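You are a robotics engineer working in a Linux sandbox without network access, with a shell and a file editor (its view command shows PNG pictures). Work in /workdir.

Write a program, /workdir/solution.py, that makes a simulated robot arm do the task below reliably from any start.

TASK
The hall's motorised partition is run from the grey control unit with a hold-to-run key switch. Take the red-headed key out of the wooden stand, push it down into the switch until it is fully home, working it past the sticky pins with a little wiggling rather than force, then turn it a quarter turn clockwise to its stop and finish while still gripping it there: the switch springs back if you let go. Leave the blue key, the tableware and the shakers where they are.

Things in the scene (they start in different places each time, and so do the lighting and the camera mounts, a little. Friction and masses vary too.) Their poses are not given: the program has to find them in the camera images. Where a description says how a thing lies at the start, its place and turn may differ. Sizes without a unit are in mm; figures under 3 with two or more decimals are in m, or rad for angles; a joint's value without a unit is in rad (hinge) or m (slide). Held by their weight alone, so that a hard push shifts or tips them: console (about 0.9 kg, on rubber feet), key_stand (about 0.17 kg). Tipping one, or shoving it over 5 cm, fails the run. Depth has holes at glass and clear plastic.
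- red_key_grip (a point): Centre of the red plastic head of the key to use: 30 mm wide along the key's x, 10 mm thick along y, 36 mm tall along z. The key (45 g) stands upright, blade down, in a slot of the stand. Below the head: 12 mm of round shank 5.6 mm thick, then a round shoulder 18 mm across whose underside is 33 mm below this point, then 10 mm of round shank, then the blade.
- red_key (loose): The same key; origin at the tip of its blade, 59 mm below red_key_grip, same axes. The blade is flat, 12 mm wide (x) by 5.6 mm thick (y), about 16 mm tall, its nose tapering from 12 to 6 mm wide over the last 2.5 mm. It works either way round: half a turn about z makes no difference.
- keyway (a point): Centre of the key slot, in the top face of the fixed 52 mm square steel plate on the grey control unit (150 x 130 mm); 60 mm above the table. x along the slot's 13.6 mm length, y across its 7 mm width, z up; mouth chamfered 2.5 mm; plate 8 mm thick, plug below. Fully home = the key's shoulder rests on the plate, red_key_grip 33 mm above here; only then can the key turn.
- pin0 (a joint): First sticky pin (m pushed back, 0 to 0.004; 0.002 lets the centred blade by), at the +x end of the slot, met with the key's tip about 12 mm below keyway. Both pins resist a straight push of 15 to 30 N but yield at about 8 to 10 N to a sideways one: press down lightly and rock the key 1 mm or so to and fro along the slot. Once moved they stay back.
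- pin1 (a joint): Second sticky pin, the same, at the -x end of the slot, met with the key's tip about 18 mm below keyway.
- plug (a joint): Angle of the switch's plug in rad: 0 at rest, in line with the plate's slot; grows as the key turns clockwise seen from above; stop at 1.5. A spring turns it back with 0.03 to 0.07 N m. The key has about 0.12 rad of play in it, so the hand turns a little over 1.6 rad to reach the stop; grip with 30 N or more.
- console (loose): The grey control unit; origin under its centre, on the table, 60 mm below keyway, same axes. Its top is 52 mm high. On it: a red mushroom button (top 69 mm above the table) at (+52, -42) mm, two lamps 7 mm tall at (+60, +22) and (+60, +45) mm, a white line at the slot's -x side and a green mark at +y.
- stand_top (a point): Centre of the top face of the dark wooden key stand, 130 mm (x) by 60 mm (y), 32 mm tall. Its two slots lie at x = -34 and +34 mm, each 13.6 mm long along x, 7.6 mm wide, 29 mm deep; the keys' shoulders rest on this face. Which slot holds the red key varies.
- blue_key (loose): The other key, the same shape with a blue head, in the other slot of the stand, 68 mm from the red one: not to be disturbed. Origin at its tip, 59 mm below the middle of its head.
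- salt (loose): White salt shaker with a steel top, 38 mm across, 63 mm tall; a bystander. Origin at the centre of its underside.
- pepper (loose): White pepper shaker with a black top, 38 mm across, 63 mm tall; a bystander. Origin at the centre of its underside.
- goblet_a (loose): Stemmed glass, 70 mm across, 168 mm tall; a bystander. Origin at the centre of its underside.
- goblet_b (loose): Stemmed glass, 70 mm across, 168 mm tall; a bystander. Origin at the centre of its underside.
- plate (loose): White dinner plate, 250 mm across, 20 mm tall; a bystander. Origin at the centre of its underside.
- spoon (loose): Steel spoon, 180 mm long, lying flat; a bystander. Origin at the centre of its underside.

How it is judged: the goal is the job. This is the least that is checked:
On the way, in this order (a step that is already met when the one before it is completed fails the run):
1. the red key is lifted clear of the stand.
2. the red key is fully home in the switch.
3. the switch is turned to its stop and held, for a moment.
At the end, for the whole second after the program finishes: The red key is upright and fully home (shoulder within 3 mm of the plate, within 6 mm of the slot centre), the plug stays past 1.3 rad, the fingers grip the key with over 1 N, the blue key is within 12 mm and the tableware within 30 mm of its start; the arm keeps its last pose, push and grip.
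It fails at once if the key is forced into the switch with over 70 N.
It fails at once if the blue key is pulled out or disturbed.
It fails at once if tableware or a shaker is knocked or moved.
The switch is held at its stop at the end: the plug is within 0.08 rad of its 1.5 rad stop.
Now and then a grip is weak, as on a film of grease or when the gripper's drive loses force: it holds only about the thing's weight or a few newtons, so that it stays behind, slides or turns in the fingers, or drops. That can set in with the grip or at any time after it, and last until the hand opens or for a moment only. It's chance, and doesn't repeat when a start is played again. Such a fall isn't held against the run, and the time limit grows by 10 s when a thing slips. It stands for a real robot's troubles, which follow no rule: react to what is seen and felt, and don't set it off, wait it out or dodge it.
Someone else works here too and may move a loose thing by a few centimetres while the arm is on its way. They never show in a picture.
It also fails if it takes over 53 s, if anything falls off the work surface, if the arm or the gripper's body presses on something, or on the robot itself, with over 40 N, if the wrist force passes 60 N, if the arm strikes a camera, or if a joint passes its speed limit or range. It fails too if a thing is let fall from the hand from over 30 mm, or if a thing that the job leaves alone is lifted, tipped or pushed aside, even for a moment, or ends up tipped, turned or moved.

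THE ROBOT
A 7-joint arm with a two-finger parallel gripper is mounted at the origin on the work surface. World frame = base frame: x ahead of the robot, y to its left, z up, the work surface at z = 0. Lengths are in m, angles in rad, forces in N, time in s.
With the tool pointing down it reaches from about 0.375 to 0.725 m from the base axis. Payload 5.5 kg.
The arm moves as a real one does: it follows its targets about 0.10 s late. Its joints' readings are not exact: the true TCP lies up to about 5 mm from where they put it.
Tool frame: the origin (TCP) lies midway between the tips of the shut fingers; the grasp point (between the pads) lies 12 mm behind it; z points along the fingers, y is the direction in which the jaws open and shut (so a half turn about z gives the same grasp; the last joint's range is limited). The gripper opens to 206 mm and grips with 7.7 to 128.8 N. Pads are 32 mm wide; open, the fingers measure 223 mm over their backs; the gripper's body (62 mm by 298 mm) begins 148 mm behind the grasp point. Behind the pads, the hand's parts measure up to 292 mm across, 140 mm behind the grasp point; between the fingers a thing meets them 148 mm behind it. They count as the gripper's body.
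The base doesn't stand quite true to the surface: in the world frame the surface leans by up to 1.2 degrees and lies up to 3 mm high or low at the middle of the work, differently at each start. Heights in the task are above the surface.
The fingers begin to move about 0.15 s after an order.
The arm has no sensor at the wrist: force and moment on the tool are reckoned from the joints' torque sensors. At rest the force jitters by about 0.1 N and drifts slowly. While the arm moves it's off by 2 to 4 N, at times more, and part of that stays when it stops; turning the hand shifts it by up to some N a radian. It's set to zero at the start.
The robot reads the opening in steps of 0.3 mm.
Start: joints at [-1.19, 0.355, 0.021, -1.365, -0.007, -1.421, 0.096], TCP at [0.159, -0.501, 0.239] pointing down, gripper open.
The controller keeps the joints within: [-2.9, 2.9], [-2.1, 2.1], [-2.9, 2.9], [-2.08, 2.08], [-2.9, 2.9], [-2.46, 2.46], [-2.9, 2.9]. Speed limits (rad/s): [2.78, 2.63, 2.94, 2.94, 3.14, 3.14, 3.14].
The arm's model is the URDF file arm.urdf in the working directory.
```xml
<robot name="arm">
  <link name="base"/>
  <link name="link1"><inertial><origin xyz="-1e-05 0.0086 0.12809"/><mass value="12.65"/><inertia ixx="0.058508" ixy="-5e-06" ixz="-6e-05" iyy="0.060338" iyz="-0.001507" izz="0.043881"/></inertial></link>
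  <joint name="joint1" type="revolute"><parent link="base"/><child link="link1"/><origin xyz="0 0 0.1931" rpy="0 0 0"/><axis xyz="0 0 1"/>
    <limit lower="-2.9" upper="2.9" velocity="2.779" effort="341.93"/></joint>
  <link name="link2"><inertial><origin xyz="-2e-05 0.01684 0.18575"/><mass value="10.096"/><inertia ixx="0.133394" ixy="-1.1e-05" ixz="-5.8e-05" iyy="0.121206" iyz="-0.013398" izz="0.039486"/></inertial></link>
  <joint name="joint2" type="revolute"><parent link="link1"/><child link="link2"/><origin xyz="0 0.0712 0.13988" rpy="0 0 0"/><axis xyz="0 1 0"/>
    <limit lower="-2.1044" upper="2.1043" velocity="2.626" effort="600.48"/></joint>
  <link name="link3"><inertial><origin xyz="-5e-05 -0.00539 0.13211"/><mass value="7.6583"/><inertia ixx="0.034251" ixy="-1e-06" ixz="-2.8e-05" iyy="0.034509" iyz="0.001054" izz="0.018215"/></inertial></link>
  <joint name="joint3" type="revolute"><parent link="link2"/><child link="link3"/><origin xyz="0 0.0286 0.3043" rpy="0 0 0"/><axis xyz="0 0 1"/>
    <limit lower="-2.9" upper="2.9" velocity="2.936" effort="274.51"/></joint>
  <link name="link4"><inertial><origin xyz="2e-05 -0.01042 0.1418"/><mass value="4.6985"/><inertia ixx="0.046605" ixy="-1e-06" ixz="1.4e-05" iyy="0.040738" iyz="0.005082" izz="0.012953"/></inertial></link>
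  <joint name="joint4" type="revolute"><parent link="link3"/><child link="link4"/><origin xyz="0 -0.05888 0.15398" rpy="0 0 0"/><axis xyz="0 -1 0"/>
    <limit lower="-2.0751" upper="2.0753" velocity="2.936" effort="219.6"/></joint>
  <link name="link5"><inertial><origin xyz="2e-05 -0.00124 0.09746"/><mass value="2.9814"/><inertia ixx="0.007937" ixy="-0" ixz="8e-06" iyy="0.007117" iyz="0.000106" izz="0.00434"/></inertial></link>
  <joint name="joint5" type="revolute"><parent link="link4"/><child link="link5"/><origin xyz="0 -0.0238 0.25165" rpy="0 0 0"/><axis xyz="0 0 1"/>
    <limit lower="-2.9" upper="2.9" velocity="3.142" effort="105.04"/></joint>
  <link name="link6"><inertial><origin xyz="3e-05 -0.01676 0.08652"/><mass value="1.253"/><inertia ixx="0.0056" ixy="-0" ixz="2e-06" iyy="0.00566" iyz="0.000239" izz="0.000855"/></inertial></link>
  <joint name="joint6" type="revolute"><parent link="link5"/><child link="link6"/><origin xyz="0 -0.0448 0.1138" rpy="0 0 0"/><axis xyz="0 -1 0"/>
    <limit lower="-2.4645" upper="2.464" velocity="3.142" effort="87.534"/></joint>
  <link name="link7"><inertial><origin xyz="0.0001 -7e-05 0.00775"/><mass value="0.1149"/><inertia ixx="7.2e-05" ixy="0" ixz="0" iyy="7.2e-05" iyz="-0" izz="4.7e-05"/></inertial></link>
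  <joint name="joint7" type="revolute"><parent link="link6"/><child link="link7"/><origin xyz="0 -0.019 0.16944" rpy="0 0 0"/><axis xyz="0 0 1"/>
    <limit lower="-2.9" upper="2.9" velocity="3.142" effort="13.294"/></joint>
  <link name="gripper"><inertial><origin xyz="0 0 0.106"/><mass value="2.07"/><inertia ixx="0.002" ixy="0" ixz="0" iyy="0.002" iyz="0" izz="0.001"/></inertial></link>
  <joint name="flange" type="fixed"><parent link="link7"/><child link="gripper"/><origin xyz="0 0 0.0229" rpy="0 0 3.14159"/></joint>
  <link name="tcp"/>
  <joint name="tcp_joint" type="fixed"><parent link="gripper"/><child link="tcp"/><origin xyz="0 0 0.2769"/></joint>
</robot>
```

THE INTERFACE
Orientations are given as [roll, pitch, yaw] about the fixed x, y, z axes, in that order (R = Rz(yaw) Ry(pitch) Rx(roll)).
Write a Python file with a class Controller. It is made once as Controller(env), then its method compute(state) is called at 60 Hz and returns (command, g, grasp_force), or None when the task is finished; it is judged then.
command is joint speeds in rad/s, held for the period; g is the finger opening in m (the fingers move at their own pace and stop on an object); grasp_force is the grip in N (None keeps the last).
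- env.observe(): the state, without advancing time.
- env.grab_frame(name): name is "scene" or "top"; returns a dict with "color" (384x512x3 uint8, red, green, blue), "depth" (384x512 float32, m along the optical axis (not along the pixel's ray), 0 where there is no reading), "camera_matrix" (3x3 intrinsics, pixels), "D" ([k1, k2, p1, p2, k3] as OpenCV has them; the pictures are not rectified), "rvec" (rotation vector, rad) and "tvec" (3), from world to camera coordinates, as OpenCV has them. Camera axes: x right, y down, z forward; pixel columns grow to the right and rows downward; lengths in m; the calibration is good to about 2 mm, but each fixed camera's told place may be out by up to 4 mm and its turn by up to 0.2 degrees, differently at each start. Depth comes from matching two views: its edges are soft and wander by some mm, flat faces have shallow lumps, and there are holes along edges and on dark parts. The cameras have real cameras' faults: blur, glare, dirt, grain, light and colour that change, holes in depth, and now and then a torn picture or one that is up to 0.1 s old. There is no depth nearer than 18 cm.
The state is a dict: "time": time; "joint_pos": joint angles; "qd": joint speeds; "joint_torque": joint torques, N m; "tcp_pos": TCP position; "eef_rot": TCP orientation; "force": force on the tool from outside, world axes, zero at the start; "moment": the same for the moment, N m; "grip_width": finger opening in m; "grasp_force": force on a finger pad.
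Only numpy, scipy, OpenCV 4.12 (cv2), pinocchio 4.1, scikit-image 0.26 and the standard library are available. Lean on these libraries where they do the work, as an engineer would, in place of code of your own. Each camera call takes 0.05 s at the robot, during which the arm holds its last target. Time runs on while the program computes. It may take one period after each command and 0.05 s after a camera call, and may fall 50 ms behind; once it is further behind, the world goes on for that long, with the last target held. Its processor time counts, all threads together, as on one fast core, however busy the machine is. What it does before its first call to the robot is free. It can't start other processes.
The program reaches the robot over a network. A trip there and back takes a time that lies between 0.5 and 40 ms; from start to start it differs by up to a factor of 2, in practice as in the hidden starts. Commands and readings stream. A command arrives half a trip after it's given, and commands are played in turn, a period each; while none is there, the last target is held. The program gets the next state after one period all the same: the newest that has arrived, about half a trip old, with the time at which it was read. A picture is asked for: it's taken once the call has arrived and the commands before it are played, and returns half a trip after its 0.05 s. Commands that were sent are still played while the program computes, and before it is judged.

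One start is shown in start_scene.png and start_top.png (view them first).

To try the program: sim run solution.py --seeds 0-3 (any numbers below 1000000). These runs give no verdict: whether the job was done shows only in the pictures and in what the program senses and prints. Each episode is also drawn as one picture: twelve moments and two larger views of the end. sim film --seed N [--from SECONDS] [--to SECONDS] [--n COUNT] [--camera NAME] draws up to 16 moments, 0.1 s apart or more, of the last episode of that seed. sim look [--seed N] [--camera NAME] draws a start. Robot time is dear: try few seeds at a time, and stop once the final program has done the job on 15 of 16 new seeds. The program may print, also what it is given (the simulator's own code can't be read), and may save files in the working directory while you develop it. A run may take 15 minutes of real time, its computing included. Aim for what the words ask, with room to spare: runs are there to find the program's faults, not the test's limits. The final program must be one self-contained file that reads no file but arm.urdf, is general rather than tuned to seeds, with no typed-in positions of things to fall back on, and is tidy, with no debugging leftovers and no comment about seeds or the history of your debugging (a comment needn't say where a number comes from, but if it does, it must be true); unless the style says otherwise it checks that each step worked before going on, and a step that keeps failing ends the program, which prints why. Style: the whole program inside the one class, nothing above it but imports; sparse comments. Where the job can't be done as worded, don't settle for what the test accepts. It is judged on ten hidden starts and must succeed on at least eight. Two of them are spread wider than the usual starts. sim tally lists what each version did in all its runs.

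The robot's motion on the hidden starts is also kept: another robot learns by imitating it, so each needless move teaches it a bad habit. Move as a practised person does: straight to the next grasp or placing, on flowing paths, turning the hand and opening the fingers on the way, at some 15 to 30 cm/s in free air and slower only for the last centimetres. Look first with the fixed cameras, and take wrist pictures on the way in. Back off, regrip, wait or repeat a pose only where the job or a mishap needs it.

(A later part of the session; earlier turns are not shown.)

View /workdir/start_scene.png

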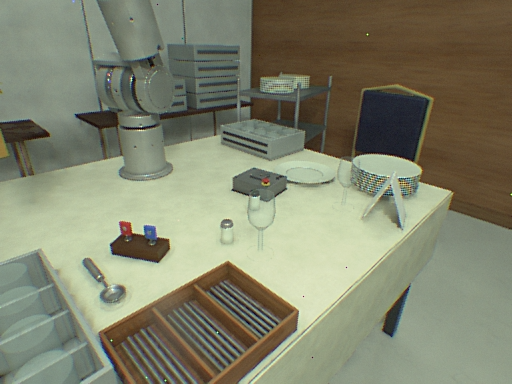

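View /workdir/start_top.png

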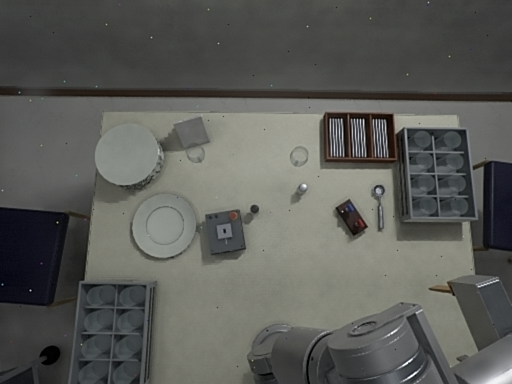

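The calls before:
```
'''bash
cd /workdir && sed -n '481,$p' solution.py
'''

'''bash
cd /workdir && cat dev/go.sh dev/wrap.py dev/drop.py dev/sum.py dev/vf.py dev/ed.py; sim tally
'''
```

```text
                yield
                if self.state["grasp_force"] > 0.8 * self.GRIP:
                    break
            if min(abs(self.state["grip_width"] - width) for width in widths) > 0.003:
                self.opening = opening
                raise self.Mishap("the fingers did not close on the key's head")
            if self.state["grasp_force"] > 0.8 * self.GRIP:
                self.holding = True
                return
            print(f"{self.state['time']:.1f} s: the grip is weak; closing again.")
            self.opening = opening
            yield from self.wait(0.4)
        raise self.Failure("the gripper gives no force")

    # ---- motion ----

    def forward(self, q):
        pin.framesForwardKinematics(self.model, self.data, q)
        return self.data.oMf[self.tcp].translation.copy(), self.data.oMf[self.tcp].rotation.copy()

    def inverse(self, q, pos, rot):
        q = q.copy()
        for _ in range(2):
            here, facing = self.forward(q)
            error = np.r_[pos - here, pin.log3(rot @ facing.T)]
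            jac = pin.computeFrameJacobian(self.model, self.data, q, self.tcp, pin.LOCAL_WORLD_ALIGNED)[:, self.JOINTS]
            q[self.JOINTS] += np.linalg.solve(jac.T @ jac + 1e-4 * np.eye(6), jac.T @ error)
        return q

    def joint_speeds(self):
        q = np.clip(self.inverse(self.q, self.pos - self.offset, self.rot), -self.JOINT_RANGE, self.JOINT_RANGE)
        self.strain = abs(q - self.q).max() / (self.JOINT_SPEED * self.DT)
        step = (q - self.q) / max(1.0, self.strain)
        self.q = self.q + step
        # A joint sticks for a moment when it reverses; in free air a lead that soon fades carries it through.
        heading = np.clip(self.heading + step / 0.001, -1, 1)
        change = (not self.touching) * self.STICTION * (heading - self.heading) - self.lead * self.DT / 0.25
        self.heading, self.lead = heading, self.lead + change
        return (step + change) / self.DT

    def wait(self, seconds):
        for _ in range(round(seconds / self.DT)):
            yield

    def settle(self):
        for _ in range(20):
            yield
            if abs(self.state["qd"]).max() < 0.02:
                return

    @staticmethod
    def ease(t, duration, ramp=0.45):
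        """Share of a move done at time t: smooth ramps with a steady speed between them."""
        ramp = min(ramp, duration / 2)

        def run_up(s):
            u = min(max(s / ramp, 0), 1)
            return ramp * (u**3 - u**4 / 2) + max(s - ramp, 0)

        return (run_up(t) - run_up(t - duration + ramp)) / (duration - ramp)

    def spin(self, pos0, rot0, pos1, rot1):
        """The hand's turn about the vertical, the way round that keeps the last joint within its range."""
        swing = np.arctan2(pos1[1], pos1[0]) - np.arctan2(pos0[1], pos0[0])
        return swing - self.wrist(pos1, self.yaw(rot1)) + self.wrist(pos0, self.yaw(rot0))

    def turning(self, pos0, rot0, pos1, rot1):
        spin = np.array([0, 0, self.spin(pos0, rot0, pos1, rot1)])
        tilt = pin.log3(pin.exp3(-spin) @ rot1 @ rot0.T)
        return lambda share: pin.exp3(share * spin) @ pin.exp3(share * tilt) @ rot0

    def blend(self, legs, rot, turn_time, bow=0.0):
        """Overlapping legs (shift, start, duration), slowed if a joint strains; the hand turns and bows during turn_time."""
        start = self.pos
        turning = self.turning(start, self.rot, start + sum(leg[0] for leg in legs), rot)
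        t, rate = 0.0, 1.0
        while t < max(t0 + span for _, t0, span in legs):
            rate = np.clip(rate / max(self.strain / 0.7, 0.95), 0.1, 1)
            t += rate * self.DT
            share = self.ease(t - turn_time[0], turn_time[1])
            self.pos = start + sum(shift * self.ease(t - t0, span) for shift, t0, span in legs) + bow * np.sin(np.pi * share)
            self.rot = turning(share)
            yield

    def shift(self, by, rot):
        span = 0.35 + max(np.linalg.norm(by) / 0.15, self.angle(rot))
        yield from self.blend([(by, 0, span)], rot, (0, span))

    def travel(self, goal, rot, gently=False, height=CARRY_HEIGHT):
        """Up (gently at first, to draw a key), across round any tall thing, and down, in one flowing move."""
        bow, height = self.route(self.pos, goal, height)
        lift, drop = max(height - self.height(self.pos), 0.0), max(height - self.height(goal), 0.0)
        across = goal + drop * self.up - self.pos - lift * self.up
        angle = max(abs(self.spin(self.pos, self.rot, goal, rot)), self.angle(rot))
        t_lift, t_drop = 0.45 + lift / 0.25, 0.45 + drop / 0.2
        t_across = 0.45 + max((np.linalg.norm(across) + np.linalg.norm(bow)) / 0.28, angle / 1.5, 0.2)
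        legs, t0 = [(lift * self.up, 0, t_lift)], 0.5 * t_lift * (lift > 0.03)
        if gently and lift > 0.03:
            legs, t0 = [(0.022 * self.up, 0, 0.9), ((lift - 0.022) * self.up, 0.45, t_lift)], t0 + 0.45
        legs += [(across, t0, t_across), (-drop * self.up, t0 + t_across - 0.45, t_drop if drop else 0.45)]
        yield from self.blend(legs, rot, (t0, t_across), bow)

    def descend(self, goal, rot):
        """Line up over the goal, then come straight down."""
        aside = self.level(goal - self.pos)
        drop = goal - self.pos - aside
        far = np.linalg.norm(aside) + 0.05 * self.angle(rot)
        t_aside = 0.3 + far / 0.12
        legs = [(aside, 0, t_aside), (drop, 0.0 if far < 0.010 else t_aside - 0.25, 0.4 + np.linalg.norm(drop) / 0.12)]
        self.tare()
        for _ in self.blend(legs, rot, (0, t_aside)):
            if self.load() @ self.up > 14:
                self.pos, self.velocity = self.hand(), np.zeros(3)
                raise self.Mishap("the fingers came down on something")
            yield

    def route(self, start, goal, height):
        """The least sideways bow that keeps clear of tall things, or else a height above them."""
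        share = np.linspace(0, 1, 40)[:, None]
        side = np.cross(self.up, goal - start)
        side /= np.linalg.norm(side) + 1e-9
        for amount in sorted(np.arange(-6, 7) * 0.02, key=abs):
            path = (start + share * (goal - start) + amount * side * np.sin(np.pi * share))[:, :2]
            room, radius = self.lookup(self.clearance, path, outside=1.0), np.linalg.norm(path, axis=1)
            within_reach = radius.min() >= min(0.35, radius[0], radius[-1]) and radius.max() <= max(0.73, radius[0], radius[-1])
            if within_reach and room.min() >= min(0.07, 0.9 * room[0], 0.9 * room[-1]):
                return amount * side, height
        return np.zeros(3), height + 0.10

    # ---- geometry ----

    @staticmethod
    def box(length, width, z0, z1):
        return np.array([[a * length / 2, b * width / 2, z] for z in (z0, z1) for a in (-1, 1) for b in (-1, 1)])

    @staticmethod
    def wrap(angle):
        return (angle + np.pi) % (2 * np.pi) - np.pi

    @staticmethod
    def yaw(rot):
        return np.arctan2(rot[0, 1], -rot[1, 1])

    def wrist(self, pos, yaw):
        """About the last joint's angle with the hand pointing down at this place and yaw."""
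        return self.wrap(np.arctan2(pos[1], pos[0]) - yaw)

    def nearest_yaw(self, yaw, pos, wrist):
        return min((yaw, self.wrap(yaw + np.pi)), key=lambda a: abs(self.wrist(pos, a) - wrist))

    def angle(self, rot):
        return np.linalg.norm(pin.log3(rot @ self.rot.T))

    def upright(self):
        return self.rot[2, 2] < -0.99

    def turned(self, rot=None):
        rot = pin.rpy.rpyToMatrix(self.state["eef_rot"]) if rot is None else rot
        return self.wrap(self.console[2] - self.yaw(rot))

    def level(self, vector):
        return vector - (vector @ self.up) * self.up

    def height(self, points, table=None):
        table = self.table if table is None else table
        return points[..., 2] - points[..., :2] @ table[:2] - table[2]

    def axes(self, yaw):
        x = self.level(np.array([np.cos(yaw), np.sin(yaw), 0]))
        x /= np.linalg.norm(x)
        return np.array([x, pin.skew(self.up) @ x, self.up]).T

    def place(self, pose, points):
        """Points of a thing that stands on the table at pose = (x, y, yaw)."""
        return points @ self.axes(pose[2]).T + [pose[0], pose[1], pose[:2] @ self.table[:2] + self.table[2]]

    def keyway(self):
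        return self.place(self.console, np.array([0, 0, self.KEYWAY_Z]))

    def stand_head(self):
        return self.place(self.stand, np.array([self.red_side * self.SLOT_X, 0, self.HEAD_Z]))

    def hand(self):
        return self.state["tcp_pos"] + self.offset

    def tip(self):
        return self.hand() + self.rot @ self.key_in_hand.translation

    def depth(self):
        return (self.keyway() - self.tip()) @ self.up

    def hand_for_depth(self, depth):
        pose = pin.SE3(self.axes(self.console[2]), self.keyway() - depth * self.up) * self.key_in_hand.inverse()
        return pose.translation.copy(), pose.rotation.copy()

    def lookup(self, grid, places, outside=0.0):
        return ndimage.map_coordinates(grid, ((places - self.GRID_ORIGIN) / self.CELL).T, order=0, cval=outside)

    @staticmethod
    def project(view, points):
        flat = np.ascontiguousarray(points, float).reshape(-1, 3)
        pixels = cv2.projectPoints(flat, view["rvec"], view["tvec"], view["camera_matrix"], view["D"])[0]
        return pixels.reshape(*np.shape(points)[:-1], 2)

    @staticmethod
    def sample(image, pixels, how=cv2.INTER_LINEAR):
        return cv2.remap(image, np.asarray(pixels, np.float32), None, how)

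    # ---- vision: the table and what stands on it ----

    def look(self, name):
        view = dict(self.env.grab_frame(name))
        view["state"] = self.state = self.env.observe()
        if name not in self.rays:
            rows, cols = view["depth"].shape
            pixels = np.mgrid[:rows, :cols][::-1].reshape(2, -1).T.astype(np.float32)
            flat = cv2.undistortPoints(pixels[:, None], view["camera_matrix"], view["D"])
            self.rays[name] = np.dstack([flat.reshape(rows, cols, 2), np.ones((rows, cols), np.float32)])
        rot = cv2.Rodrigues(view["rvec"])[0]
        view["eye"], view["rays"] = -rot.T @ view["tvec"], cv2.transform(self.rays[name], rot.T)
        view["points"] = view["rays"] * view["depth"][..., None] + view["eye"].astype(np.float32)
        view["soft"] = cv2.GaussianBlur(view["color"].astype(np.float32), (0, 0), 0.6)
        r, g, b = cv2.split(view["soft"])
        view["grey"], view["red"] = 0.6 * g + 0.4 * b, (r - g - 0.7 * abs(g - b)) / (r + g + 40)
        return view

    def survey(self):
        """Find the table, the control unit, the stand, the red key and the obstacles."""
        for _ in range(5):
            top, scene = self.look("top"), self.look("scene")
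            self.table = self.fit_table(scene)
            self.up = np.r_[-self.table[:2], 1] / np.linalg.norm(np.r_[self.table[:2], 1])
            heights = self.height_map(top)
            poses, gaps = [], []
            for size, shape in ((self.CONSOLE, self.console_shape), (self.STAND, self.stand_shape)):
                rough = self.find_box(heights, *size)
                if rough is None:
                    break
                pose = self.fit_pose(top, shape, rough)[0]
                poses.append(self.locate(scene, pose, shape, search=False))
                gaps.append(poses[-1] - pose)
            if len(gaps) == 2 and abs(np.array(gaps)[:, :2]).max() < 0.02 and abs(gaps[0] - gaps[1])[:2].max() < 0.008:
                break
        if len(poses) < 2:
            raise self.Failure("cannot find the control unit and the stand")
        self.console, self.stand = poses
        self.top_shift = np.mean(gaps, 0) * [1, 1, 0]
        self.map_obstacles(top, scene, heights)
        self.red_side = self.find_red_side(top)
        # Mid-work the surface is near z = 0, so most of the height it is seen at is the camera's error.
        self.set_offset(np.array([0, 0, 0.8 * self.table @ [0.55, 0, 1]]))

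    def fit_table(self, view):
        points = view["points"][::2, ::2].reshape(-1, 3).astype(float)
        points = points[(abs(points[:, 0] - 0.52) < 0.26) & (abs(points[:, 1]) < 0.45) & (abs(points[:, 2]) < 0.03)]
        basis, flat = np.c_[points[:, :2], np.ones(len(points))], slice(None)
        for limit in (0.010, 0.006, 0.005, 0.005):
            table = np.linalg.lstsq(basis[flat], points[flat, 2], rcond=None)[0]
            flat = abs(self.height(points, table)) < limit
        return table

    def height_map(self, view):
        points = view["points"][view["depth"] > 0]
        cells = np.round((points[:, :2] - self.GRID_ORIGIN) / self.CELL).astype(int)
        inside = ((cells >= 0) & (cells < self.GRID_SHAPE)).all(1)
        heights = np.full(self.GRID_SHAPE, np.nan, np.float32)
        np.fmax.at(heights, tuple(cells[inside].T), self.height(points[inside], self.fit_table(view)).astype(np.float32))
        return heights

    def find_box(self, heights, length, width, tall):
        """Best place for a flat top of this size and height with lower ground all round it."""
        on_top = ((heights > tall - 0.013) & (heights < tall + 0.02)).astype(np.float32) - (heights <= tall - 0.013)
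        lower = (heights < tall - 0.015).astype(np.float32) - (heights >= tall - 0.015)
        on_top, lower = (cv2.blur(image, (3, 3))[::2, ::2] for image in (on_top, lower))
        cell, best, pose = 2 * self.CELL, 0.9, None
        a, b = np.mgrid[-14:15, -14:15] * cell
        for yaw in np.radians(np.arange(-90, 90, 6)):
            x, y = a * np.cos(yaw) + b * np.sin(yaw), b * np.cos(yaw) - a * np.sin(yaw)
            beyond = np.maximum(abs(x) - length / 2, abs(y) - width / 2)
            inner, ring = beyond < -0.002, (beyond > 0.003) & (beyond < 0.016)
            score = cv2.filter2D(on_top, -1, inner / inner.sum()) + cv2.filter2D(lower, -1, ring / ring.sum())
            _, peak, _, (j, i) = cv2.minMaxLoc(score)
            if peak > best:
                best, pose = peak, np.r_[self.GRID_ORIGIN + cell * np.array([i, j]), yaw]
        return pose

    def map_obstacles(self, top, scene, heights):
        """Heights of things, and distances to the tall ones. A goblet is where both cameras lack depth."""
        cells = np.moveaxis(np.indices(self.GRID_SHAPE), 0, -1)[::2, ::2] * self.CELL + self.GRID_ORIGIN
        bowls = np.dstack([cells, np.full(cells.shape[:2], 0.135)])
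        glass = True
        for view in (top, scene):
            holes = cv2.medianBlur((view["depth"] == 0).astype(np.uint8), 5)
            glass = glass & (self.sample(holes, self.project(view, bowls), cv2.INTER_NEAREST) > 0)
        glass = ndimage.binary_opening(glass, np.ones((3, 3))).repeat(2, 0).repeat(2, 1)
        self.obstacles = np.where(glass, 0.17, cv2.medianBlur(np.nan_to_num(heights), 3))
        self.clearance = cv2.distanceTransform((self.obstacles < 0.095).astype(np.uint8), cv2.DIST_L2, 5) * self.CELL

    def outline(self, view, corners, pose):
        """Points along a convex shape's silhouette, and their outward normals in the picture."""
        pixels = self.project(view, self.place(pose, corners))
        hull = cv2.convexHull(pixels.astype(np.float32), returnPoints=False)[:, 0]
        points, normals = [], []
        for a, b in zip(hull, np.roll(hull, -1)):
            edge = pixels[b] - pixels[a]
            length = np.linalg.norm(edge)
            if length > 5:
                along = np.arange(2, length - 1.5)[:, None] / length
                points.append(corners[a] + along * (corners[b] - corners[a]))
                normals.append(np.tile([edge[1] / length, -edge[0] / length], (len(along), 1)))
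        return np.vstack(points), np.vstack(normals)

    def fit_pose(self, view, shape, guess):
        """The pose that puts a shape's silhouette on dark-to-light edges, and the share of it that found one."""
        pose = guess.copy()
        for reach in (4.0, 2.5, 1.5):
            points, normals = self.outline(view, shape, pose)
            pixels = self.project(view, self.place(pose, points))
            steps = np.arange(-reach - 0.5, reach + 0.51, 0.25)
            profile = self.sample(view["grey"], pixels[:, None] + steps[:, None] * normals[:, None], cv2.INTER_CUBIC)
            slope = profile[:, 4:] - profile[:, :-4]
            shift = steps[2:-2][slope.argmax(1)]
            trust = np.clip(slope.max(1) / max(np.percentile(slope.max(1), 60), 5), 0, 1) * (abs(shift) < reach)
            moved = [self.project(view, self.place(pose + 1e-4 * e, points)) - pixels for e in np.eye(3)]
            # The last column lets the silhouette swell or shrink, as blur and glare make it do.
            jac = np.c_[np.sum(np.array(moved) * normals, 2).T / 1e-4, np.ones(len(points))]
            weight = trust
            for _ in range(6):
                step = np.linalg.lstsq(jac * weight[:, None], shift * weight, rcond=None)[0]
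                miss = shift - jac @ step
                weight = trust / np.hypot(1, miss / 0.4)
            pose += np.clip(step[:3], [-0.03, -0.03, -0.2], [0.03, 0.03, 0.2])
        return pose, np.mean((abs(miss) < 0.6) & (trust > 0.3))

    def locate(self, view, pose, shape, search=True):
        """A thing's pose in this view, near the given one or, with search, some centimetres from it."""
        found, quality = self.fit_pose(view, shape, pose)
        if search:
            gradient = np.dstack([cv2.Sobel(view["grey"], -1, 1, 0), cv2.Sobel(view["grey"], -1, 0, 1)])
            gradient /= np.sqrt(gradient[..., :1] ** 2 + gradient[..., 1:] ** 2) + 40
            shifts = np.mgrid[-0.07:0.071:0.005, -0.07:0.071:0.005].reshape(2, -1).T
            best, start = -np.inf, pose
            for turn in np.radians(np.arange(-24, 25, 6)):
                turned = pose + [0, 0, turn]
                points, normals = (a[::3] for a in self.outline(view, shape, turned))
                here, along_x, along_y = (self.project(view, self.place(turned + 0.01 * e, points)) for e in np.eye(3, 3, -1))
                pixels = here + np.tensordot(shifts / 0.01, [along_x - here, along_y - here], 1)
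                score = np.einsum("ijk,jk->i", self.sample(gradient, pixels), normals) / len(points)
                if score.max() > best:
                    best, start = score.max(), turned + np.r_[shifts[score.argmax()], 0]
            other, other_quality = self.fit_pose(view, shape, start)
            if other_quality > quality + 0.05:
                found, quality = other, other_quality
        return found if quality > 0.4 else pose.copy()

    def look_closely(self, thing):
        """Pause to see a thing and the hand in one picture. A surprise must show in two pictures running."""
        yield from self.settle()
        pose, shape = getattr(self, thing), getattr(self, thing + "_shape")
        last = np.r_[pose[:2], self.offset]
        for attempt in range(4):
            view = self.look("scene")
            found = self.locate(view, pose, shape)
            offset = self.measure_hand(view) if self.upright() else self.offset
            change, last = abs(np.r_[found[:2], offset] - last), np.r_[found[:2], offset]
            if change[:2].max() < 0.003 and change[2:].max() < (0.003 if self.hand_seen or attempt else 0.009):
                break
            yield
        setattr(self, thing, found)
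        self.set_offset(offset)
        self.hand_seen = True
        return view

    def set_offset(self, offset):
        self.pos, self.offset = self.pos + offset - self.offset, offset

    # ---- vision: the hand and the key ----

    def measure_hand(self, view):
        """The hand's offset: up from the body's long edges, sideways from the fingers', away from the body's depth."""
        state = view["state"]
        rot, tcp = pin.rpy.rpyToMatrix(state["eef_rot"]), state["tcp_pos"]
        sight = view["eye"] - tcp
        near = np.sign(sight @ rot)
        offset = self.offset.copy()

        def place(shift, points):
            return points @ rot.T + tcp + shift

        if not self.hand_seen and abs(sight @ rot[:, 0]) > 0.2 * np.linalg.norm(sight):
            # The body's side has a lit top above it and a dark rail below.
            edges = np.array([[near[0] * self.BODY[0], y, z] for y in np.arange(-0.13, 0.131, 0.005) for z in (-0.275, -0.168)])
            rises = np.arange(-0.008, 0.0081, 0.0005)
            points = place(offset, edges)[:, None] + rises[:, None] * self.up
            profile = np.log(self.sample(view["grey"], self.project(view, points)) + 10)
            slope = np.clip(profile[:, 8:] - profile[:, :-8], -0.3, 0.3).mean(0)
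            offset += rises[4:-4][slope.argmax()] * self.up

        slide = sight * [1, 1, 0] / np.linalg.norm(sight[:2])
        aside = np.cross(self.up, slide)
        corner = rot @ (np.sign(aside @ rot) * [0.016, state["grip_width"] / 2 + 0.008, 0])
        shifts = np.arange(-0.011, 0.0111, 0.0005)
        score = 0.0
        for side in (-1, 1):
            nearer = side * corner @ rot[:, 1] * near[1] > 0  # the farther finger may show only a sliver
            edge = place(offset, np.arange(-0.06, -0.004 if nearer else -0.028, 0.002)[:, None] * [0, 0, 1]) + side * corner
            colour = self.sample(view["soft"], self.project(view, edge[:, None] + shifts[:, None] * aside))
            unlike_finger = colour @ [-1, 0.6, 1.4]  # the fingers are darker or more orange than what is behind them
            rise = side * (unlike_finger[:, 8:] - unlike_finger[:, :-8])
            score = score + np.tanh(rise / 80).mean(0) * (1 if nearer else 0.6)
        offset += np.average(shifts[4:-4], weights=np.maximum(score - score.max() + 0.1, 0)) * aside

        local = (view["points"][::2, ::2].reshape(-1, 3) - tcp - offset) @ rot
        local = local[abs(local[:, 2] + 0.225) < 0.035]
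        pull, weight = 0.0, 60.0 if self.hand_seen else 5.0
        for axis, span in ((0, 0.125), (1, 0.015)):
            proud, gain = near[axis] * local[:, axis] - self.BODY[axis], near[axis] * slide @ rot[:, axis]
            face = (abs(proud) < 0.015) & (abs(local[:, 1 - axis]) < span)
            if face.sum() > 15:
                pull += face.sum() * gain * np.median(proud[face])
                weight += face.sum() * gain**2
        return offset + slide * pull / weight

    def find_red_side(self, top):
        head = np.mgrid[-0.012:0.0121:0.004, -0.004:0.0041:0.004, 0.06:0.081:0.01].reshape(3, -1).T
        heads = np.array([self.place(self.stand, head + [side * self.SLOT_X, 0, 0]) for side in (-1, 1)])
        for _ in range(3):
            colour = self.sample(top["soft"], self.project(top, heads - self.top_shift)).mean(1)
            contrast = np.diff(colour[:, 0] - colour[:, 2])[0]
            if abs(contrast) > 8:
                return np.sign(contrast)
            top = self.look("top")
        raise self.Failure("cannot tell the red key from the blue one")

    def red_profile(self, view, centre, high, low):
        """Redness down an upright line through this point, from high to low in millimetre steps."""
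        across = np.cross(self.up, view["eye"] - centre)
        rise, aside = np.meshgrid(np.arange(high, low, -0.001), np.arange(-0.014, 0.0141, 0.002), indexing="ij")
        points = centre + rise[..., None] * self.up + aside[..., None] * across / np.linalg.norm(across)
        return ndimage.uniform_filter1d(self.sample(view["red"], self.project(view, points)), 5, axis=1).max(1)

    def held_key_sag(self, view):
        """How much lower in the fingers the key is than supposed, going by its head's lower edge."""
        edge = self.tip() + (self.KEY_LENGTH - 0.0165) * self.up
        sight = view["eye"] - edge
        near_corner = abs(sight @ self.rot)[:2] @ [0.012, 0.004] * sight[2] / (sight[:2] @ sight[:2])
        profile = self.red_profile(view, edge - near_corner * self.up, 0.004, -0.028)
        peak = profile[:6].argmax()
        faded = np.flatnonzero(profile[peak:] < 0.55 * profile[peak])
        return 0.001 * (peak + faded[0]) - 0.004 if profile[peak] > 0.1 and len(faded) else 0.0

    def held_key_stray(self, view):
        """The direction across the view, and how far along it the key's shaft is from where supposed."""
        aside = np.cross(self.up, view["eye"] - self.tip())
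        aside /= np.linalg.norm(aside)
        across = np.arange(-0.020, 0.0201, 0.0005)
        points = self.tip() + np.arange(0.002, 0.036, 0.002)[:, None, None] * self.up + across[:, None] * aside
        strip = np.log(self.sample(view["soft"], self.project(view, points)) + 20)
        contrast = abs(strip - np.median(strip, 1, keepdims=True)).mean(2)
        score = ndimage.gaussian_filter1d(np.minimum(contrast, 0.4).mean(0), 4)
        near = abs(across) < 0.009
        peak = score[near].max()
        if peak < 0.03 + 1.5 * score[~near].mean():
            return aside, 0.0
        return aside, np.average(across[near], weights=np.maximum(score[near] - 0.6 * peak, 0))

    def standing_key_depth(self, view):
        """How deep in the switch the key stands, going by the middle of its head."""
        profile = self.red_profile(view, self.keyway() + self.KEY_LENGTH * self.up, 0.020, -0.056)
        rows = np.flatnonzero(profile > 0.5 * (np.percentile(profile, 85) + np.percentile(profile, 15)))
        return np.clip(0.0005 * (rows[0] + rows[-1]) - 0.023, 0.010, self.BLADE)

    def find_red_head(self, top, lost_at):
        """The reddest small patch near where the key was lost, other than the unit's button."""
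        eye, rays = top["eye"] + self.top_shift, top["rays"]
        ground = eye[:2] + rays[..., :2] * (0.04 - eye[2]) / rays[..., 2:]
        allowed = (np.linalg.norm(ground - lost_at[:2], axis=2) < 0.3) & (np.linalg.norm(ground, axis=2) < 0.78)
        arm = cv2.dilate(((top["depth"] > 0) & (top["points"][..., 2] > 0.13)).astype(np.uint8), np.ones((11, 11)))
        red = cv2.GaussianBlur(top["red"], (0, 0), 1.5) * allowed * (1 - arm)
        red = red - cv2.morphologyEx(red, cv2.MORPH_OPEN, np.ones((13, 13)))
        buttons = self.project(top, self.place(self.console, np.array([[0.052, -0.042, 0.066], [-0.052, 0.042, 0.066]])) - self.top_shift)
        button = buttons[self.sample(top["red"], buttons[None]).argmax()]
        cv2.circle(red, tuple(button.round().astype(int).tolist()), 6, 0, -1)
        _, peak, _, (col, row) = cv2.minMaxLoc(red)
        if peak < 0.07:
            return None
        labels = ndimage.label(red > 0.55 * peak)[0]
        patch = ndimage.binary_fill_holes(labels == labels[row, col])
        seen = top["points"][patch & (top["depth"] > 0)]
        tall = np.percentile(self.height(seen, self.fit_table(top)), 60) if len(seen) else 0.01
        ray = rays[patch].mean(0)
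        return eye + ray * (tall - self.height(eye)) / (self.height(eye + ray) - self.height(eye))

    def find_blade_direction(self, top, scene, head):
        """The way from a lying key's head in which a thin bar stands out from its surroundings."""
        bar = np.array([[[x, y, 0.003] for x in np.arange(0.024, 0.057, 0.002)] for y in (-0.014, 0, 0.014)])
        rim = np.array([[[x * s, y * s, 0] for x in (-0.015, 0.015) for y in (-0.012, 0.012)] for s in (0.9, 1.6)])
        directions = np.radians(np.arange(0, 360, 3))
        turns = np.array([self.axes(a).T for a in directions])[:, None]
        score = np.zeros(len(directions))
        for view, centre in ((top, head - self.top_shift), (scene, head)):
            colour = self.sample(view["soft"], self.project(view, bar @ turns + centre).reshape(len(turns), -1, 2))
            left, middle, right = np.moveaxis(colour.reshape(len(turns), 3, -1, 3), 1, 0)
            contrast = np.minimum(abs(middle - left).sum(2), abs(middle - right).sum(2)) / (left + right).sum(2)
            score += np.sqrt(np.minimum(contrast, 0.2)).mean(1) * (1 if view is top else 0.6)
        red = self.sample(top["red"], self.project(top, rim @ turns + head - self.top_shift).reshape(len(turns), -1, 2))
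        score += 0.5 * (red[:, :4].mean(1) - red[:, 4:].mean(1))
        return directions[ndimage.gaussian_filter1d(score, 1.5, mode="wrap").argmax()]
```

```text
cd /workdir; cat solution.py dev/wrap.py $2 > dev/dbg.py; sim run dev/dbg.py --seeds $1 | tee dev/last.txt | grep -v "drawn, picture\|printed:" | sed 's/peaks (forces.*limit): //'
awk '/^seed [0-9]+:/{s=$2; sub(":","",s)} /data\/r_/{system("mv "$1" data/s"s".pkl")}' dev/last.txt

import pickle, time, os
Base = Controller
class Controller(Base):
    def __init__(s, env):
        s.log=[]; s.views=[]; s.notes={}
        Base.__init__(s, env)
    def look(s, name):
        v=Base.look(s,name)
        s.views.append(dict({k:v[k] for k in('color','depth','camera_matrix','D','rvec','tvec','state')},name=name,tag=s.tagname(),mem=s.mem()))
        return v
    def mem(s): return {k:np.array(getattr(s,k)) for k in('table','up','console','stand','red_side','offset','top_shift') if hasattr(s,k)}
    def tagname(s):
        g=s.job; names=[]
        while g is not None and hasattr(g,'gi_code'): names.append(g.gi_code.co_name); g=g.gi_yieldfrom
        return '/'.join(n[:6] for n in names[1:])
    def compute(s, st):
        r=Base.compute(s,st)
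        if st['time']>(LIMIT if 'LIMIT' in globals() else 999): r=None; print('dev timeout')
        s.log.append(dict(st,pos=s.pos.copy(),rot=s.rot.copy(),offset=s.offset.copy(),g=s.opening,tag=s.tagname(),load=s.load(),depth=s.depth() if s.console is not None else 0,kih=s.key_in_hand.translation.copy(),console=np.array(s.console)))
        if r is None or len(s.log)%SAVE==0:
            if r is None: s.look('scene'); s.look('top')
            if not hasattr(s,'fn'): s.fn='data/r_%d.pkl'%time.time_ns(); print(s.fn)
            pickle.dump(dict(log=s.log,views=s.views,mem=s.mem()),open(s.fn,'wb'))
        return r
    def measure_hand(s,v):
        o=Base.measure_hand(s,v); s.notes.setdefault('off',[]).append(np.round(o*1e3,1).tolist()); return o
    def held_key_sag(s,*a):
        o=Base.held_key_sag(s,*a); print('sag',round(o*1e3,1)); return o
    def held_key_stray(s,*a):
        o=Base.held_key_stray(s,*a); print('stray',round(o[1]*1e3,1)); return o
    def standing_key_depth(s,*a):
        o=Base.standing_key_depth(s,*a); print('standing depth',round(o*1e3,1)); return o
    def look_closely(s,thing):
        p=getattr(s,thing).copy(); v=yield from Base.look_closely(s,thing); d=(getattr(s,thing)-p)*[1e3,1e3,57.3]
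        print(thing,np.round(d,1),'MOVED' if abs(d).max()>4 else '',s.notes.pop('off',None)); return v
SAVE=100000

Logged = Controller
class Controller(Logged):
    def compute(s, st):
        r=Logged.compute(s,st)
        if r is None: return r
        if not hasattr(s,'t_drop') and s.holding:
            a,b=s.stand_head()[:2],s.keyway()[:2]; f=(s.pos[:2]-a)@(b-a)/((b-a)@(b-a))
            if f>[.2,.45,.7,.85][int(a[0]*1e3)%4]: s.t_drop=st['time']; print('forced drop',round(f,2))
        if hasattr(s,'t_drop') and st['time']<s.t_drop+.35: return r[0],.016,r[2]
        return r
    def pick_fallen_key(s):
        print('fallen',np.round(s.fallen[0]*1e3),round(np.degrees(s.fallen[1])),'t',s.state['time']); s.notes['fallen']=s.fallen
        s.views[-1]['fallen']=s.fallen
        yield from Logged.pick_fallen_key(s)
LIMIT=52
import sys; sys.path.insert(0,'dev')
from off import *
import io,contextlib
for sd in sys.argv[1:]:
    D=pickle.load(open(f'data/s{sd}.pkl','rb')); log=D['log']; m=D['mem']
    i_=[l for l in log if 'insert' in l['tag']]; fin=m['console']
    if i_: m['console']=i_[-1]['console']
    c=Controller(Env(D['views'][0]['state'])); c.__dict__.update(m)
    v=load(c,'scene',D['views'][-2])
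    with contextlib.redirect_stdout(io.StringIO()): dc=c.locate(v,m['console'],c.console_shape)-m['console']; ds=c.locate(v,m['stand'],c.stand_shape)-m['stand']
    ax,o=c.axes(m['console'][2]),c.place(m['console'],np.zeros(3)); ins=[l for l in log if 'insert' in l['tag']]
    if not ins: print(sd,'no insert'); continue
    h=np.array([(l['tcp_pos']+l['offset']-o)@ax for l in ins])*1e3-[0,0,111]; F=np.array([l['load']@ax for l in ins]); k=h[:,2]<-10
    e=(log[-1]['tcp_pos']+log[-1]['offset']-o)@ax*1e3-[0,0,111]
    lift=[l for l in log if l['tag'].startswith('carry')]; P=np.array([l['tcp_pos'] for l in lift]); P=(P-P[0])@c.axes(m['stand'][2])*1e3; P=P[:np.argmax(P[:,2]>26)]
    print(sd,'lift dev',abs(P[:,:2]).max(0) if len(P) else '','in xy',h[-1],'kih',ins[-1]['kih']*1e3,'end',e,'Fmax',abs(F).max(0),'T ins %.1f tot %.1f'%(ins[-1]['time']-ins[0]['time'],log[-1]['time']),'moved con',dc*[1e3,1e3,57.3],'stand',ds*[1e3,1e3,57.3],'turn %.3f Fturn'%(c.wrap(fin[2]-log[-1]['eef_rot'][2])),abs(np.array([l['load'] for l in log if 'turn' in l['tag']]+[np.zeros(3)])).max(0),log[-1]['load'],'gf min %.0f'%min(l['grasp_force'] for l in lift[3:]+ins))
import sys; sys.path.insert(0,'dev')
from off import *
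ims=[]
for sd in sys.argv[1:]:
    D=pickle.load(open(f'data/s{sd}.pkl','rb')); c=Controller(Env(D['views'][0]['state'])); V=D['views']
    for i in [i for i,w in enumerate(V) if 'fallen' in w][:1]:
        c.__dict__.update(V[-1]['mem']); h,a,_=V[i]['fallen']; col=[]
        for w,sh in((V[i-1],c.top_shift),(V[i],0)):
            P=np.array([[-.018,-.015,0],[-.018,.015,0],[.018,.015,0],[.018,-.015,0],[.059,0,.004]])@c.axes(a).T+h-sh
            uv=c.project(w,P); o=(uv[:4].mean(0)-40).astype(int)
            im=cv2.resize(w['color'][o[1]:o[1]+80,o[0]:o[0]+80,::-1],None,fx=6,fy=6,interpolation=cv2.INTER_CUBIC)
            for q in uv: cv2.circle(im,tuple(((q-o+.5)*6).astype(int)),3,(0,255,0))
            cv2.putText(im,sd,(5,20),0,.7,(0,255,255),2); col.append(im)
        ims.append(np.vstack(col))
cv2.imwrite('pics/z.png',np.hstack(ims))
s=open('/workdir/solution.py').read()
def rep(a,b):
    global s
    assert s.count(a)==1,(s.count(a),a)
    s=s.replace(a,b)
def save(): open('/workdir/solution.py','w').write(s)
version 1, dev/grab.py: 12 runs, on seeds 0-11; peak wrist force 0 N, highest fall 0 mm, largest shift of a thing to be left alone 0 mm
version 2, dev/e1.py: 1 runs, on seeds 7; peak wrist force 13 N, highest fall 0 mm, largest shift of a thing to be left alone 3 mm
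version 3, dev/dbg.py: 1 runs, on seeds 7; peak wrist force 2 N, highest fall 0 mm, largest shift of a thing to be left alone 0 mm
version 4, dev/dbg.py: 1 runs, on seeds 7; peak wrist force 42 N, highest fall 0 mm, largest shift of a thing to be left alone 4 mm
version 5, dev/dbg.py: 8 runs, on seeds 0-7; peak wrist force 40 N, highest fall 0 mm, largest shift of a thing to be left alone 21 mm
version 6, dev/dbg.py: 8 runs, on seeds 0-7; peak wrist force 38 N, highest fall 0 mm, largest shift of a thing to be left alone 17 mm
version 7, dev/dbg.py: 4 runs, on seeds 1,3,5,8; peak wrist force 50 N, highest fall 4 mm, largest shift of a thing to be left alone 1 mm
version 8, dev/dbg.py: 4 runs, on seeds 1,3,6,8; peak wrist force 49 N, highest fall 0 mm, largest shift of a thing to be left alone 1 mm
version 9, dev/dbg.py: 4 runs, on seeds 9-12; peak wrist force 41 N, highest fall 75 mm, largest shift of a thing to be left alone 1 mm
version 10, dev/dbg.py: 4 runs, on seeds 9-12; peak wrist force 63 N, highest fall 85 mm, largest shift of a thing to be left alone 1 mm
version 11, dev/dbg.py: 4 runs, on seeds 10-11,13-14; peak wrist force 62 N, highest fall 84 mm, largest shift of a thing to be left alone 10 mm
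The program as it stands hasn't run.
```

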